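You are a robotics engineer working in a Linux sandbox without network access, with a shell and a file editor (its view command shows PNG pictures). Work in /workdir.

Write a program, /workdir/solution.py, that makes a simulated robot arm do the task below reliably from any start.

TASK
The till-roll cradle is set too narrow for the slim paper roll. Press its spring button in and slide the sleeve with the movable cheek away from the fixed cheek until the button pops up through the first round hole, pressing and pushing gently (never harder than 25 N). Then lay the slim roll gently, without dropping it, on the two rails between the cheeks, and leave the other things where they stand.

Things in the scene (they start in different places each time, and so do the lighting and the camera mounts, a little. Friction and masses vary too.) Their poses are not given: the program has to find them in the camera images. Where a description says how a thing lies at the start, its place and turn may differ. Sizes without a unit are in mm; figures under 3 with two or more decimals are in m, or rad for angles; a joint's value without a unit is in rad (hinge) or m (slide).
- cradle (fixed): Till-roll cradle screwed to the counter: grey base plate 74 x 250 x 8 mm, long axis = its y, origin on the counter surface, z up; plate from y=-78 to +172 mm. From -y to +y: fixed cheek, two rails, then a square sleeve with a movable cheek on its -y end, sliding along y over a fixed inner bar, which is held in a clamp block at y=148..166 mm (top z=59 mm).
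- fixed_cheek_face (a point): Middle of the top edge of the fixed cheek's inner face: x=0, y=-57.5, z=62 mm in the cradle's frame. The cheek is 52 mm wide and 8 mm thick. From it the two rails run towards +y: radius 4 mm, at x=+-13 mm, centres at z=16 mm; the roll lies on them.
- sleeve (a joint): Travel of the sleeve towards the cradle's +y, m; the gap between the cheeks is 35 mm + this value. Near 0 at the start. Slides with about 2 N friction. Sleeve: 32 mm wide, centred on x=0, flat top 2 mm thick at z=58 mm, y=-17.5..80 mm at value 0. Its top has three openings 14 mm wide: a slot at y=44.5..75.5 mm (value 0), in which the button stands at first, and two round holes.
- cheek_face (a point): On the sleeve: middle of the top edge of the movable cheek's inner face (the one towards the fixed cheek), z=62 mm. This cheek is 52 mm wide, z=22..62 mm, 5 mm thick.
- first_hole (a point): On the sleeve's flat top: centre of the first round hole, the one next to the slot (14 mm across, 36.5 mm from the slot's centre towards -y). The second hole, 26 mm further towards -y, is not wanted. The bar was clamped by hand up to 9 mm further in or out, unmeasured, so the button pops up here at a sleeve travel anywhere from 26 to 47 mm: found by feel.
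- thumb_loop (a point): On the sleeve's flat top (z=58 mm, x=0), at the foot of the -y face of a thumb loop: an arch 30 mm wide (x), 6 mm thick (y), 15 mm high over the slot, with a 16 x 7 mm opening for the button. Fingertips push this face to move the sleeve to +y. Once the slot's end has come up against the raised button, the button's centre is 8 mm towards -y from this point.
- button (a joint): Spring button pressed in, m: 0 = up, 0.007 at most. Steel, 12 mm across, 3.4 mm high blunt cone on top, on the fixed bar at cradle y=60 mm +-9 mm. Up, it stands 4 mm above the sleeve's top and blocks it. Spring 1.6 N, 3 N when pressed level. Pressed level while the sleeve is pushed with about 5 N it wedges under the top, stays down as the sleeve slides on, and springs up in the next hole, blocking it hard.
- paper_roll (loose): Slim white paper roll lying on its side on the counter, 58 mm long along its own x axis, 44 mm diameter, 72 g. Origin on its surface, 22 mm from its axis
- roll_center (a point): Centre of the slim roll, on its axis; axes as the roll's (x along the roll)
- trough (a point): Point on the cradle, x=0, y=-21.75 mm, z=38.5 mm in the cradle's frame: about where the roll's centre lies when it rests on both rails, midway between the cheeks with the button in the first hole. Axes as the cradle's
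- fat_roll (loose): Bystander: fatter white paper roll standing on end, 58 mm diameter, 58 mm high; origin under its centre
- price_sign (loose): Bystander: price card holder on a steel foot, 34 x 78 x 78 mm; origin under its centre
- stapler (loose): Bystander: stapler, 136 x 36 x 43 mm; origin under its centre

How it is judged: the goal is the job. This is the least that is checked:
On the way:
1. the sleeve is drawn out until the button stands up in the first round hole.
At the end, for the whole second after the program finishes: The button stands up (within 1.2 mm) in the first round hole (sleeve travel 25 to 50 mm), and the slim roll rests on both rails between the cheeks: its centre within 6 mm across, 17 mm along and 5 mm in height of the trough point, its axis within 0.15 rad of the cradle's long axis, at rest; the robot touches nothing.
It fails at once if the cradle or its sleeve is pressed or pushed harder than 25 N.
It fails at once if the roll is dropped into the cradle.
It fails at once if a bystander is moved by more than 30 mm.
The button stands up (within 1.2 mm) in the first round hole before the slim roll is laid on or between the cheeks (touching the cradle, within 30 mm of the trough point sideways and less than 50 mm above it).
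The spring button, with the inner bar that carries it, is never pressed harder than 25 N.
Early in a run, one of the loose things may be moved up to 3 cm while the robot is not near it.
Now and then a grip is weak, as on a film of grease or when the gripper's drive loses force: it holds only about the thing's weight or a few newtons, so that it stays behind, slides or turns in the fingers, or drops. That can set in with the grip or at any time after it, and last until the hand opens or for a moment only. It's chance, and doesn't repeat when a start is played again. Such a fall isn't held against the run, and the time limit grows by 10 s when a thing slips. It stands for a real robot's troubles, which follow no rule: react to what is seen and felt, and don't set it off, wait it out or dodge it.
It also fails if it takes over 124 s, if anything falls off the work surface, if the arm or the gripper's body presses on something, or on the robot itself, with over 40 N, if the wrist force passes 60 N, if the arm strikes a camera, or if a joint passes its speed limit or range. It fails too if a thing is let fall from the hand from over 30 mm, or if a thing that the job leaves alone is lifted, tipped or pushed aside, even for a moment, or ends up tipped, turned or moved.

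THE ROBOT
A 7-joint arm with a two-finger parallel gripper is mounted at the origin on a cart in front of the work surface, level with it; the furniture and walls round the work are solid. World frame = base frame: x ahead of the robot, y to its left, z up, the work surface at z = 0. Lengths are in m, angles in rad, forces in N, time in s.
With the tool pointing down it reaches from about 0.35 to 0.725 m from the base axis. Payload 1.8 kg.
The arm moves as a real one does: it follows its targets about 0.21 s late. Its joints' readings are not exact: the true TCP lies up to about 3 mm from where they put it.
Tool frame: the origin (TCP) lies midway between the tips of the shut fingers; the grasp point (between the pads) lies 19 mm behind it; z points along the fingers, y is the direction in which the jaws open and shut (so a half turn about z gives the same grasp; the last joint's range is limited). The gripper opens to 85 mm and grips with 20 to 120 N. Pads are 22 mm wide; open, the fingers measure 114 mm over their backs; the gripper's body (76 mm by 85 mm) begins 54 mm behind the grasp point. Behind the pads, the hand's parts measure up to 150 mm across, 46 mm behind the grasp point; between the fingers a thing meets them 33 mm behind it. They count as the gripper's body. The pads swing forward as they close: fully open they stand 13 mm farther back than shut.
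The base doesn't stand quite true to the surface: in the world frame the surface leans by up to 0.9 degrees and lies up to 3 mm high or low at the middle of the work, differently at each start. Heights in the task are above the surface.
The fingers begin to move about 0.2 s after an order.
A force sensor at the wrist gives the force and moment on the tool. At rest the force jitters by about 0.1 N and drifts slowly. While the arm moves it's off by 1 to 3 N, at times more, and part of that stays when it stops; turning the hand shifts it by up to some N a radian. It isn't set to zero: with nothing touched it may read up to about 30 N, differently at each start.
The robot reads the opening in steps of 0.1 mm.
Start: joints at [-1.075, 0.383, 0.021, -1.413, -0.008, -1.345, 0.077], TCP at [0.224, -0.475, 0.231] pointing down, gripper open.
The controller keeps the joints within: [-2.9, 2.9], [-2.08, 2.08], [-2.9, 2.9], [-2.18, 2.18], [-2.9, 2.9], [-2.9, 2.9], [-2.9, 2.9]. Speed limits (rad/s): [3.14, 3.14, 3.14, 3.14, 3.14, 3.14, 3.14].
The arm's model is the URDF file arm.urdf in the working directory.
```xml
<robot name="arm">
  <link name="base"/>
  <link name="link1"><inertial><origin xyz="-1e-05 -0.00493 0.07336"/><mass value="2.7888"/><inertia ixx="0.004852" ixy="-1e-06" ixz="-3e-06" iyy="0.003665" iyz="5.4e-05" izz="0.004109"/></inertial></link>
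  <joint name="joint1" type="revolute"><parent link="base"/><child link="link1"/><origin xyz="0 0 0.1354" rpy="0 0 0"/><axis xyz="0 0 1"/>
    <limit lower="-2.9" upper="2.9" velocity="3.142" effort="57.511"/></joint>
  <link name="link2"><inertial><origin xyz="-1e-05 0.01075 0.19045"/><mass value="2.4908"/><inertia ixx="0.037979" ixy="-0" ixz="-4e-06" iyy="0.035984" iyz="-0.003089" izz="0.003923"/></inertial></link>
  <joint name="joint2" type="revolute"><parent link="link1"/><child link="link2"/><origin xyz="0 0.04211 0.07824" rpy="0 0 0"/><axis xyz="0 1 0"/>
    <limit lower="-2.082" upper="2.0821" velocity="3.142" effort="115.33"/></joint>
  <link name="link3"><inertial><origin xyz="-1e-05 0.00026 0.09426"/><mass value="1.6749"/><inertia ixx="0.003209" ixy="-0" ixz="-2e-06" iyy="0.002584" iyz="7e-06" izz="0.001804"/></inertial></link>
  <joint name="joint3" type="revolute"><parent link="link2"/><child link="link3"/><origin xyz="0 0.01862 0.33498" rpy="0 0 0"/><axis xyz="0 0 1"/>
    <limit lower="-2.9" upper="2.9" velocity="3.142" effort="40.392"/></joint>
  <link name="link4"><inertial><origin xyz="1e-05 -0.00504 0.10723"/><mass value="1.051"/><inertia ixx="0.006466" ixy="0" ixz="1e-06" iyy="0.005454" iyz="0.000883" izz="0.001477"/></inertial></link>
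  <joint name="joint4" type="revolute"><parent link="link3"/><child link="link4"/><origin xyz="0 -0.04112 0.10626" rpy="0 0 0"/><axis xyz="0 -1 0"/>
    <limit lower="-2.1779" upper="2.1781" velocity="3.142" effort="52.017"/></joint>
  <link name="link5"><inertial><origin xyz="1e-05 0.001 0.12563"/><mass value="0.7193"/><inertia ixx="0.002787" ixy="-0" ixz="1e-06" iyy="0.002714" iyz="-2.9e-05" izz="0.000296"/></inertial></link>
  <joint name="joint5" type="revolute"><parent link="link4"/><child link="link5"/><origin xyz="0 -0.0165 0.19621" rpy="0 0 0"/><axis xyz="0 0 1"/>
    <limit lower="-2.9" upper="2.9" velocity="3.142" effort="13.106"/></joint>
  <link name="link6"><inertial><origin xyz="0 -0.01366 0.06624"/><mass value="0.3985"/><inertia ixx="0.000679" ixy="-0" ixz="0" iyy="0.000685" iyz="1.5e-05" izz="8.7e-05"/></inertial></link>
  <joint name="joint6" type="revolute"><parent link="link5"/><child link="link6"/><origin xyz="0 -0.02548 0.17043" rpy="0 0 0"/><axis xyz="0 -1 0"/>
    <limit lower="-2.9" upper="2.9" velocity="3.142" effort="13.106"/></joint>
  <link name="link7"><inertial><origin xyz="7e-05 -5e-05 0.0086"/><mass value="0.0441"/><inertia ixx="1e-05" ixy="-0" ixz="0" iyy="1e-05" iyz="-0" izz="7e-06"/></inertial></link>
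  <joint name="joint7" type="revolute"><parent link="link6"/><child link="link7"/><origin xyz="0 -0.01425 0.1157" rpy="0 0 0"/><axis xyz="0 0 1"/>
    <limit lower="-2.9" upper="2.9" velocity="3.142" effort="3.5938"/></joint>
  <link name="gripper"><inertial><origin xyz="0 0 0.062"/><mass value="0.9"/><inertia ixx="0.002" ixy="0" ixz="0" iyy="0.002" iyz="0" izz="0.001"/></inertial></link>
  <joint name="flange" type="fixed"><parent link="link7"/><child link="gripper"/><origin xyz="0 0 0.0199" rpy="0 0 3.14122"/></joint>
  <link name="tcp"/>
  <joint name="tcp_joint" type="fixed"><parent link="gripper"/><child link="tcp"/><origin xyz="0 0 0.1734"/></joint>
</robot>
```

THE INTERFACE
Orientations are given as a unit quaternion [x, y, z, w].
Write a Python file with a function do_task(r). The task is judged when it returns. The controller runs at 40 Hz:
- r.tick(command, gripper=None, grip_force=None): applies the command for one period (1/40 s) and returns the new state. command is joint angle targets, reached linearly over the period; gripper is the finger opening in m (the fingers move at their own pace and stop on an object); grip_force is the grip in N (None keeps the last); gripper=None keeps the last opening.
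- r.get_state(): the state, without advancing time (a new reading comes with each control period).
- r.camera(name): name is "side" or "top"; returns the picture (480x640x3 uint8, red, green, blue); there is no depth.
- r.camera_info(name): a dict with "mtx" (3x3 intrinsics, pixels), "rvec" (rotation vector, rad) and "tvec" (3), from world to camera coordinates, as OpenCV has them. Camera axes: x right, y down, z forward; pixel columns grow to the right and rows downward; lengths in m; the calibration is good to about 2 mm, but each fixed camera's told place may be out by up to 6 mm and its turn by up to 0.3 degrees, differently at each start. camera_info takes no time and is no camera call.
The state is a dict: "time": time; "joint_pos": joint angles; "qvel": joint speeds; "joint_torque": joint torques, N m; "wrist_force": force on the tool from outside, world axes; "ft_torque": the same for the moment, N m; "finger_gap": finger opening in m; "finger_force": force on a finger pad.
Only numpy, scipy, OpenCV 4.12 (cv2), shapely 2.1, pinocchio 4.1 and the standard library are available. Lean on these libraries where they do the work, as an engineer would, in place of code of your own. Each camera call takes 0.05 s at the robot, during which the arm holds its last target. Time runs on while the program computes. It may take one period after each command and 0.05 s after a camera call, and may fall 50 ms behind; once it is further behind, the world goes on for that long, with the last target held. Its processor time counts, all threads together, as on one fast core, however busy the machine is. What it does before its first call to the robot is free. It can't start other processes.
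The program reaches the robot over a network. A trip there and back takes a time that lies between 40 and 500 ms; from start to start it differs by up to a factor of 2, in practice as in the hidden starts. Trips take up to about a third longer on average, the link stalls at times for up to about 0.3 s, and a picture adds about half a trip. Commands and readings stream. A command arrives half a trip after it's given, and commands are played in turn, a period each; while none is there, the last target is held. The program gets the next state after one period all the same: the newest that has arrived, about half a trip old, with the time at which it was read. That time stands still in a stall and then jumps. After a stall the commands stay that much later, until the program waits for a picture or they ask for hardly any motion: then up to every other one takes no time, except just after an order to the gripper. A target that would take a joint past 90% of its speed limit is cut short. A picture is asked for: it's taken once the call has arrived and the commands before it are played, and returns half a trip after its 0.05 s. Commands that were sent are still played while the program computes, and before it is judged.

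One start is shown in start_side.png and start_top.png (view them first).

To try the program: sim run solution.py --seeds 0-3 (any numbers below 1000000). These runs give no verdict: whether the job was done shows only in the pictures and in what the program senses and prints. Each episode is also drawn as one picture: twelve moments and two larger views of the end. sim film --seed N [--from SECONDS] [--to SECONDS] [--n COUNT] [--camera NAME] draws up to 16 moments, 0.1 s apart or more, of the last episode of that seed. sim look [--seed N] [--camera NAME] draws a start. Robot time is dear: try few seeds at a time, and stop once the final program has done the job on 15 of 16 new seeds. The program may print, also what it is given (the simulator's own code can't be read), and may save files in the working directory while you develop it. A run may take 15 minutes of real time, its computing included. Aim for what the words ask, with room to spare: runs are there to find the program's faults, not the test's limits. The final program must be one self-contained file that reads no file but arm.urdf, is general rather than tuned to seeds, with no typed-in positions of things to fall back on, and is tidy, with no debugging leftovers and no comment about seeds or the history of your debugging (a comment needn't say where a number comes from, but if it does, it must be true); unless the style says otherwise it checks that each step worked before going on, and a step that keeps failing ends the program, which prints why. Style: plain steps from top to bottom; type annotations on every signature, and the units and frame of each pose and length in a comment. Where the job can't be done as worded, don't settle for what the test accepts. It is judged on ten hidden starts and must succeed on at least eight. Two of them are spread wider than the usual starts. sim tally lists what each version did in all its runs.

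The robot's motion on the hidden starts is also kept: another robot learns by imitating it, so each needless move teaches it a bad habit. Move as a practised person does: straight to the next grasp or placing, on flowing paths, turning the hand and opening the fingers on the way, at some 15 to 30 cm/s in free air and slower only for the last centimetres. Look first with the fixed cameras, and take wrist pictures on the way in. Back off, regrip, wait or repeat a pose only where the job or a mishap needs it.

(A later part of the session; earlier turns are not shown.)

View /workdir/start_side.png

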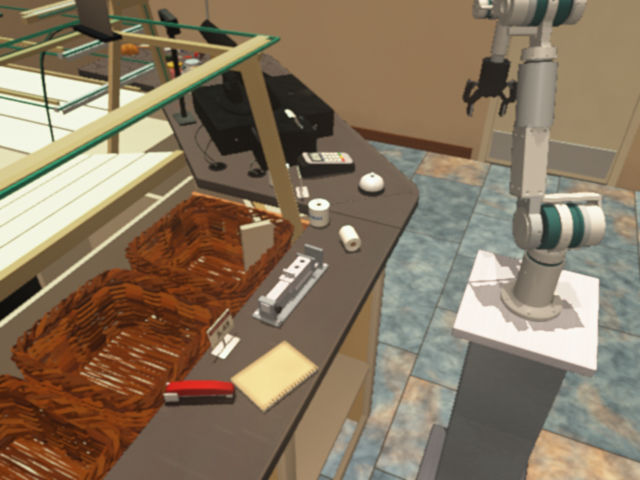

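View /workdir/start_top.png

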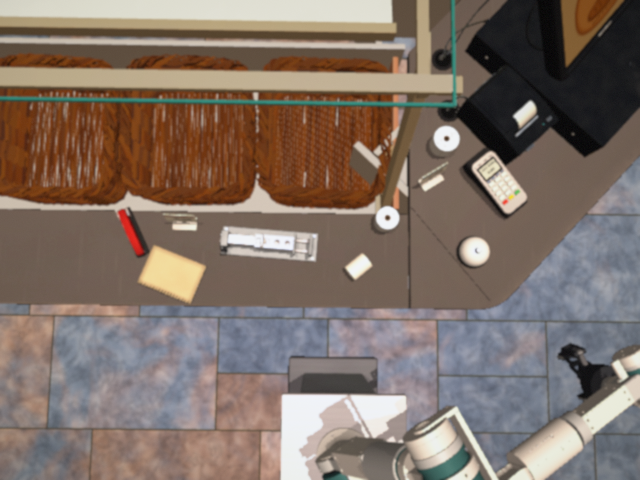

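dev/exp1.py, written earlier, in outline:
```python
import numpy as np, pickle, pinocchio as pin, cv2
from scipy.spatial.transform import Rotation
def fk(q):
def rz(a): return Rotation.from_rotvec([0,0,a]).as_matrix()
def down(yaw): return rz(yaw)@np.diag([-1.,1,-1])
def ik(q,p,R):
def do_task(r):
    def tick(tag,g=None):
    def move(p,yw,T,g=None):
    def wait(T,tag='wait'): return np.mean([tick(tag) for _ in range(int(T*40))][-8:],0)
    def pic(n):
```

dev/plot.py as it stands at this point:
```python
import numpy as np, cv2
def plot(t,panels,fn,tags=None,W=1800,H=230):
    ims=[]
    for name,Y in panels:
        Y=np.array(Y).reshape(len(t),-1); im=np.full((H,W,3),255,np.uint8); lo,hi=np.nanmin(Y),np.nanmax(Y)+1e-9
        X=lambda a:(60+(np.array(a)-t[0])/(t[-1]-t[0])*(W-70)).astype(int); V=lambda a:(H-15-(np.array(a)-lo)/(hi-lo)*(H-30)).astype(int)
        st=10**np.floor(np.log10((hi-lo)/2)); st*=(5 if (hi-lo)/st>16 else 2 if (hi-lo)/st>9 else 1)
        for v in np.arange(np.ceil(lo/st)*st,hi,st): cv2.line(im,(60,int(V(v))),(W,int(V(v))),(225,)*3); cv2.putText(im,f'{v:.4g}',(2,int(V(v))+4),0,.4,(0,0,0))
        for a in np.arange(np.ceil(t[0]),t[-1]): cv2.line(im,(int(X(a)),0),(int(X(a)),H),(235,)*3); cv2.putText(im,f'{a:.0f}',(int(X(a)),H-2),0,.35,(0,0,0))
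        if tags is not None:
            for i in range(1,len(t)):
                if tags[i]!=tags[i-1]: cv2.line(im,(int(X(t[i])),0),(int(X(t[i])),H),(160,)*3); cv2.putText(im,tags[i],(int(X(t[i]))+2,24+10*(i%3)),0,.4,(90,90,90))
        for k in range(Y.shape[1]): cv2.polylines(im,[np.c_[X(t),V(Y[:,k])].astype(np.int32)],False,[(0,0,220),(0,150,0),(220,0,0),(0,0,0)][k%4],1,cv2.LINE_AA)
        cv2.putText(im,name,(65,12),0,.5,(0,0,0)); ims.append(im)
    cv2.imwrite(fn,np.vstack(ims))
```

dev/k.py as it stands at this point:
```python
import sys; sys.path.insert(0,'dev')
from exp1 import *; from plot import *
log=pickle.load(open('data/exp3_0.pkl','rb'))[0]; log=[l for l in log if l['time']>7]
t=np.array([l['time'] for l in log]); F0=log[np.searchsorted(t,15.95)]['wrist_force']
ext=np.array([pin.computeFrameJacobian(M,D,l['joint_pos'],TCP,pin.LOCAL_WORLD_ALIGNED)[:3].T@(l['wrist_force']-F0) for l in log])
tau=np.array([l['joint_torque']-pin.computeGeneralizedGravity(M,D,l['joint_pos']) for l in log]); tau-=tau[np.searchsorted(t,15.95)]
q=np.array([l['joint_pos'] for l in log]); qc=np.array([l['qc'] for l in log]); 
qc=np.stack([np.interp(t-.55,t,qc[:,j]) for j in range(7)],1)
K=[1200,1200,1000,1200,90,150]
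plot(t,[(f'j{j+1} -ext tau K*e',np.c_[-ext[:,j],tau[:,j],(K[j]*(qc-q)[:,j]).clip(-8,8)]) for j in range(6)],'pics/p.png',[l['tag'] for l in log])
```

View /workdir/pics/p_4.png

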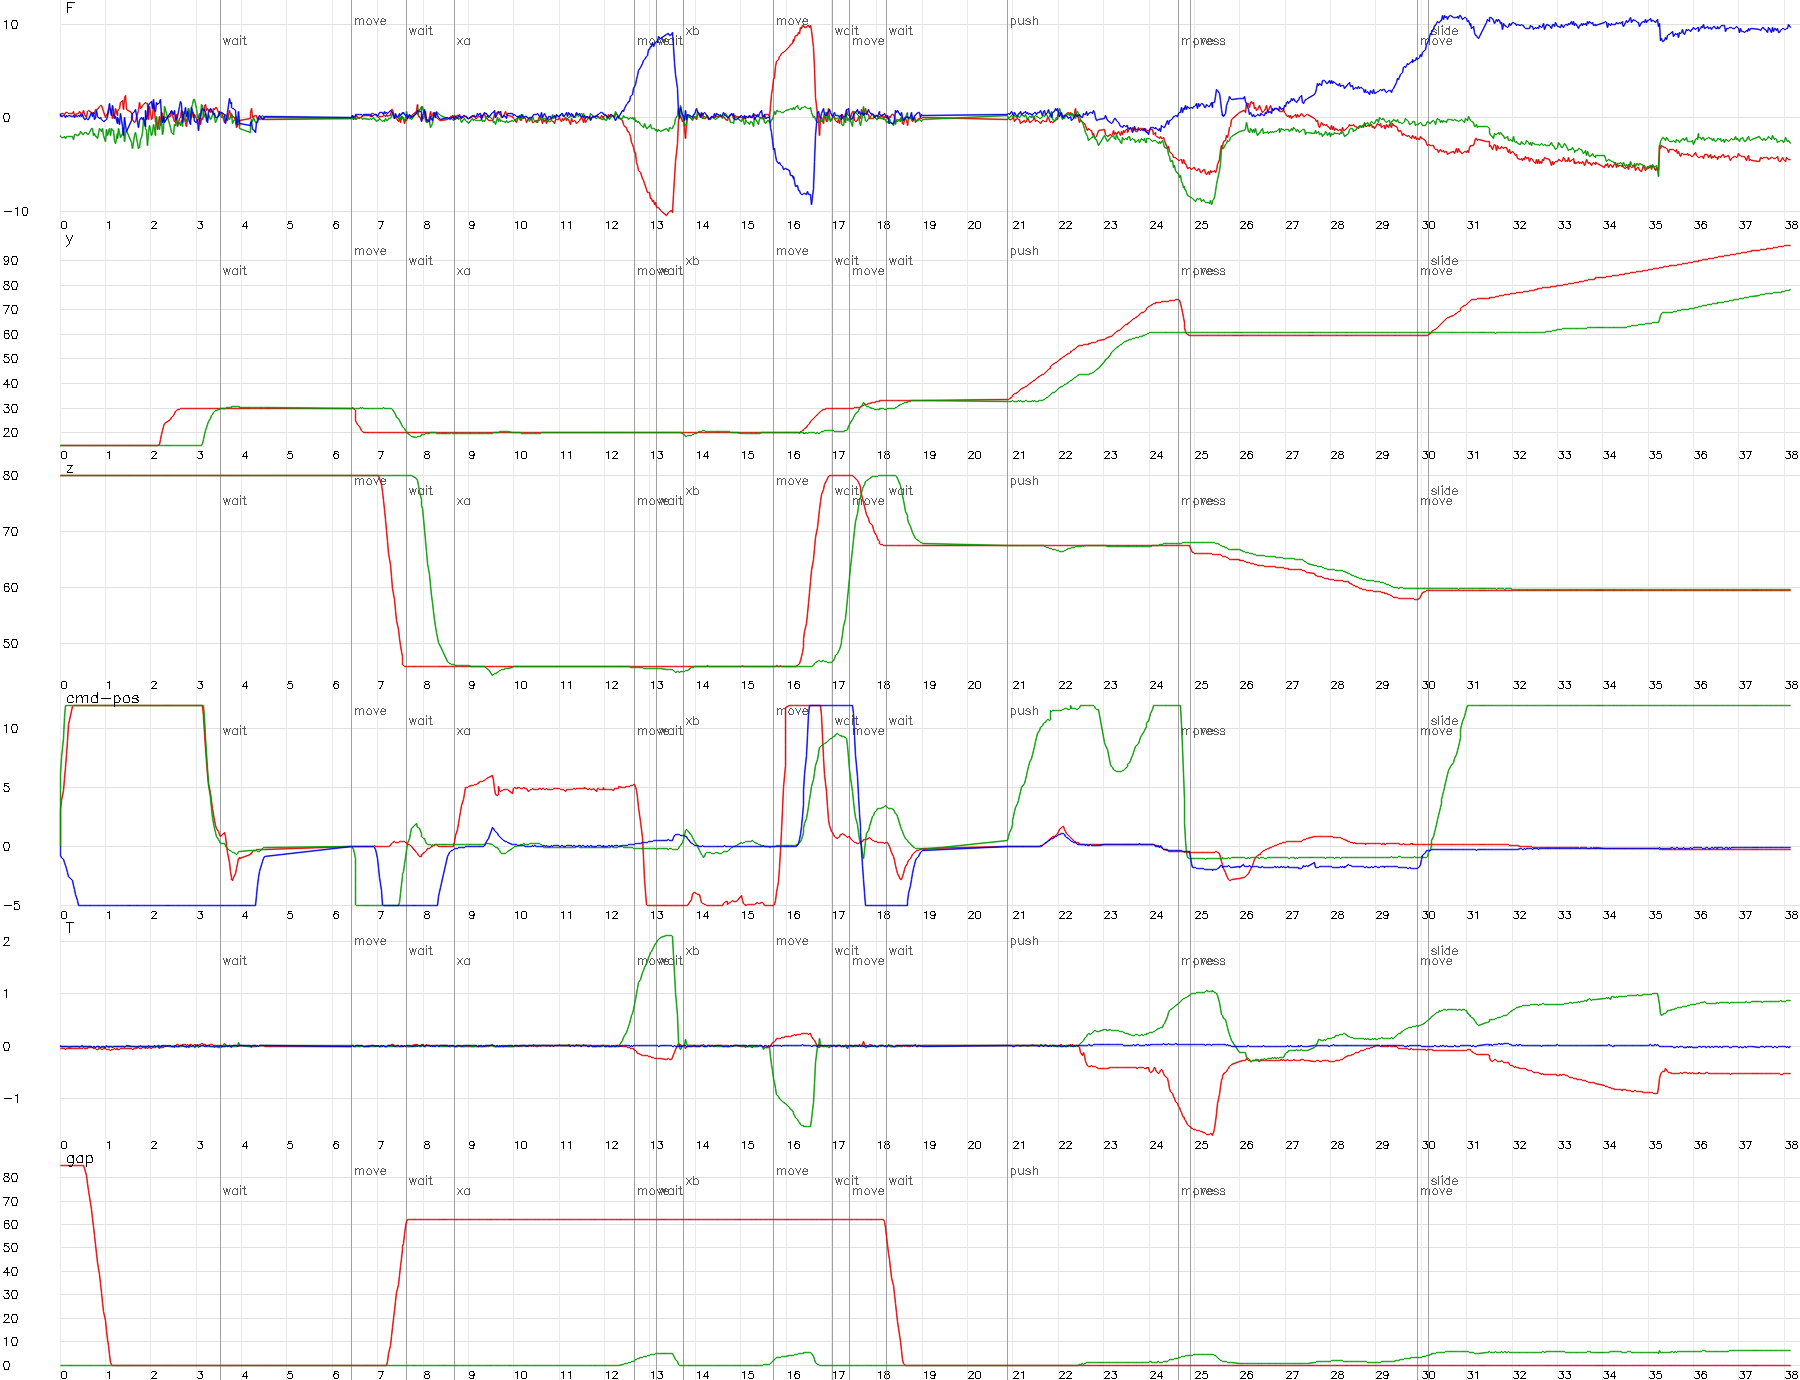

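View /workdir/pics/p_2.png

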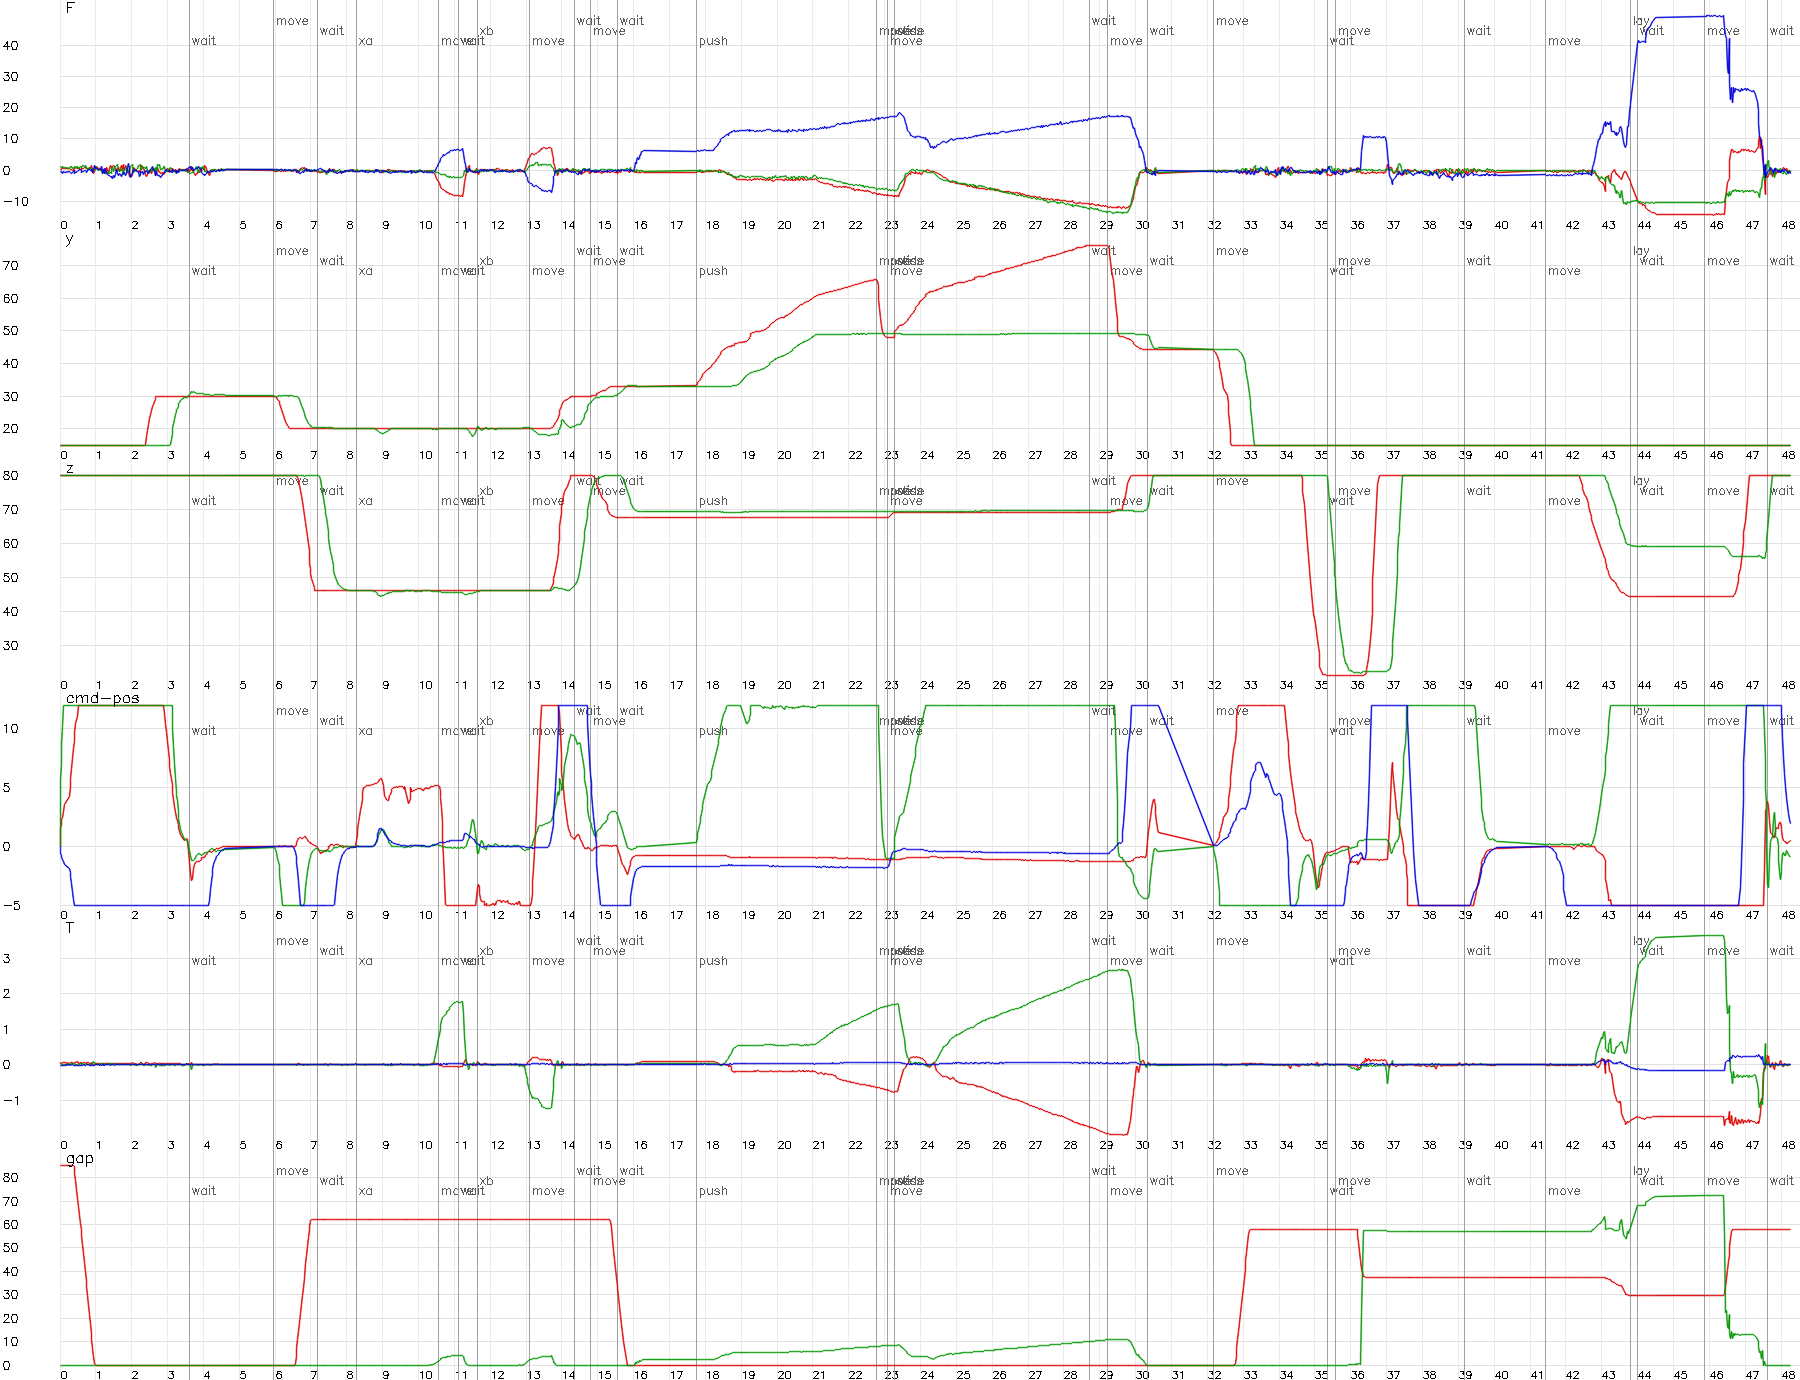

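```bash
cd /workdir; cat > dev/k.py <<'E'
import sys; sys.path.insert(0,'dev')
from exp1 import *; from plot import *
np.set_printoptions(linewidth=200,suppress=True)
for sd,t0,ts in((4,18.8,(23.5,25.2,29.,30.5,32,33,34,35,37,38)),(2,15.2,(21,22.6,25,27,29)),(11,16,(19.5,20.8,23.5)),(0,16,(19.3,23.5,24.5,28))):
    log=pickle.load(open(f'data/exp3_{sd}.pkl','rb'))[0]
    t=np.array([l['time'] for l in log]); F0=log[np.searchsorted(t,t0)]['wrist_force']
    qc=np.array([l['qc'] for l in log]); qc=np.stack([np.interp(t-(.75 if sd==4 else .55),t,qc[:,j]) for j in range(7)],1)
    for a in ts:
        i=min(np.searchsorted(t,a),len(t)-1); l=log[i]; J=pin.computeFrameJacobian(M,D,l['joint_pos'],TCP,pin.LOCAL_WORLD_ALIGNED)[:3]
        e=qc[i]-l['joint_pos']
        print(sd,a,'F',np.round(l['wrist_force']-F0,1),'ext',np.round(-J.T@(l['wrist_force']-F0),1)[:6],'e',np.round(e*1e3,1)[:6],'dy',np.round(J[1]*e*1e3,1)[:6],'tau',np.round(l['joint_torque']-pin.computeGeneralizedGravity(M,D,l['joint_pos']),1)[:6])
    print(l['joint_pos'])
E
python dev/k.py
```

```text
4 23.5 F [-1.  -2.  -0.7] ext [ 0.9 -0.6  1.   1.   0.3  0.5] e [ 0.9  0.1 -2.5  0.4  0.1 -0.3] dy [ 0.5 -0.  -1.3  0.1  0.  -0. ] tau [2.3 4.6 1.4 4.  0.6 0.1]
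4 25.2 F [-5.4 -8.7  1.3] ext [ 3.9 -0.4  4.3  3.7  1.5  2.5] e [ 4.9  0.6  6.4  3.5 25.3  5.6] dy [ 2.6 -0.   3.4  0.6  5.8  0.6] tau [5.7 5.  3.3 6.8 1.1 1.8]
4 29.0 F [-0.7  0.1  2.9] ext [-0.1  1.4  0.  -0.5 -0.   0.2] e [-0.3 -0.1 -0.7 -0.  -1.8 -0.2] dy [-0.1  0.  -0.4 -0.  -0.4 -0. ] tau [-0.7  6.4 -0.9 -2.8 -0.4  0.7]
4 30.5 F [-3.6 -0.1 11.1] ext [-0.4  5.4  0.3 -1.5  0.   1. ] e [-2.6  2.5  0.4 -1.3  0.8  3.2] dy [-1.3 -0.1  0.2 -0.2  0.2  0.3] tau [-1.4 10.  -0.7 -3.7 -0.2  1.7]
4 32 F [-3.5 -2.3 10.4] ext [ 0.8  4.9  1.5 -0.9  0.5  1.3] e [ 8.8  2.6 11.2  6.9 10.   0.4] dy [ 4.6 -0.1  5.9  1.1  2.3  0. ] tau [1.9 9.4 0.3 1.6 0.1 0.7]
4 33 F [-4.5 -2.9  9.9] ext [ 0.9  4.5  1.7 -0.2  0.6  1.6] e [ 7.3  1.9 12.   6.9 17.6  1.9] dy [ 3.8 -0.1  6.4  1.1  4.   0.2] tau [2.3 9.3 0.7 2.2 0.3 0.9]
4 34 F [-5.1 -3.8 10.3] ext [1.3 4.6 2.2 0.2 0.7 1.9] e [ 8.4  2.  13.3  7.8 21.8  2.9] dy [ 4.4 -0.1  7.1  1.3  5.   0.3] tau [3.  9.3 1.3 2.7 0.4 1.2]
4 35 F [-5.2 -4.9 10.5] ext [1.9 4.6 2.8 0.3 1.  2.1] e [ 8.9  1.9 14.1  8.3 24.2  3.7] dy [ 4.7 -0.1  7.5  1.4  5.5  0.4] tau [3.4 9.3 1.6 3.  0.5 1.4]
4 37 F [-3.9 -2.3  9.3] ext [ 0.7  4.3  1.4 -0.4  0.4  1.4] e [ 7.1  1.9 13.6  7.2 16.3  2. ] dy [ 3.7 -0.1  7.2  1.2  3.7  0.2] tau [2.  9.2 1.7 2.3 0.5 0.9]
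4 38 F [-4.4 -2.3  9.5] ext [ 0.6  4.4  1.3 -0.3  0.4  1.5] e [ 7.4  2.  13.6  7.5 16.1  2. ] dy [ 3.9 -0.1  7.2  1.3  3.6  0.2] tau [2.  9.2 1.7 2.3 0.5 1. ]
[ 0.3328535   0.57770493  0.01203858 -1.62038779 -0.03335657 -0.95120139  1.93924682]
2 21 F [-3.  -2.  13.7] ext [ 0.5  6.8  1.4 -2.3  0.6  1.1] e [6.4 4.7 4.3 3.9 6.1 5.1] dy [ 3.3 -0.2  2.3  0.7  1.4  0.6] tau [ 1.5 11.1  0.1 -0.1  0.1  0.5]
2 22.6 F [-7.6 -4.7 16.7] ext [ 1.2  7.7  2.5 -0.4  0.8  2.8] e [ 6.3  5.  11.9  6.4 12.6 11. ] dy [ 3.2 -0.3  6.2  1.2  2.9  1.3] tau [ 1.9 11.9  0.8  1.9  0.2  1.8]
2 25 F [-4.4 -3.6 10.7] ext [ 1.1  5.   1.9 -0.4  0.7  1.7] e [ 6.9  3.2 12.2  7.2  7.7  7. ] dy [ 3.6 -0.2  6.4  1.3  1.7  0.8] tau [2.1 9.4 1.  2.  0.3 1. ]
2 27 F [-9.4 -7.6 13.6] ext [2.4 5.6 3.6 1.9 1.1 3.7] e [ 8.5  4.  13.9 10.4 21.6 13.4] dy [ 4.4 -0.2  7.3  2.   4.9  1.6] tau [ 3.1 10.3  1.7  4.1  0.5  2.5]
2 29 F [-13.2 -11.1  17.2] ext [3.6 6.9 5.3 3.3 1.6 5.3] e [10.2  4.5 17.3 13.1 30.5 19.6] dy [ 5.2 -0.2  9.1  2.5  6.9  2.4] tau [ 4.4 11.2  3.2  6.1  0.8  4. ]
[ 0.38015925  0.57471912  0.00861722 -1.59548391 -0.04754593 -0.99978465  2.16137681]
11 19.5 F [-2.4 -2.3  0.9] ext [ 0.5 -0.   0.8  1.5  0.1  1. ] e [ 3.1  1.3  1.3  2.6  0.3 -0.4] dy [ 1.4 -0.1  0.6  0.6  0.1 -0.1] tau [2.1 5.1 1.8 3.7 0.5 0.3]
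11 20.8 F [ -7.3 -10.    6.3] ext [3.  1.4 3.9 4.2 1.1 3.5] e [ 4.7  1.4  5.9  5.5 23.7  8.2] dy [ 2.1 -0.1  2.9  1.4  4.7  1.3] tau [4.9 6.2 2.8 7.1 0.7 2.6]
11 23.5 F [ -9.3 -12.8   8.9] ext [3.9 2.3 5.1 5.2 1.5 4.5] e [ 5.5  1.7  8.   6.6 29.9 12.3] dy [ 2.5 -0.1  3.9  1.7  5.9  2. ] tau [5.8 7.  3.7 8.2 1.  3.5]
[ 0.49858008  0.48374853  0.01770578 -1.75956622 -0.04514564 -0.91563243  2.1341157 ]
0 19.3 F [-3.5 -7.7  1. ] ext [ 3.1 -0.4  3.5  3.1  1.2  2. ] e [ 3.2  0.3  6.6  3.1 17.8  3.6] dy [ 1.6 -0.   3.4  0.7  3.8  0.5] tau [4.3 5.  3.2 5.8 1.1 1.3]
0 23.5 F [-1.2 -5.1 13.3] ext [ 2.2  6.4  3.1 -2.1  1.4  1.1] e [ 5.2  3.   2.9  4.  15.4  5.8] dy [ 2.5 -0.2  1.5  0.9  3.2  0.8] tau [ 3.7 10.8  1.8 -0.1  0.8  0.4]
0 24.5 F [-0.7 -3.2 12.8] ext [ 1.4  6.4  2.1 -2.6  1.   0.7] e [4.9 3.4 2.3 3.9 8.8 3.9] dy [ 2.4 -0.2  1.2  0.9  1.8  0.6] tau [ 2.3 10.8  1.8 -0.8  0.8  0. ]
0 28 F [-2.8 -7.9 15.3] ext [ 3.2  7.1  4.3 -1.2  1.8  2. ] e [ 6.7  3.6  4.5  5.7 19.4  8.6] dy [ 3.3 -0.3  2.3  1.4  4.   1.3] tau [ 4.3 11.5  2.5  0.7  1.   1.1]
[ 0.47948539  0.55765405  0.02157505 -1.65268398 -0.03671024 -0.94218504  2.00921798]
```

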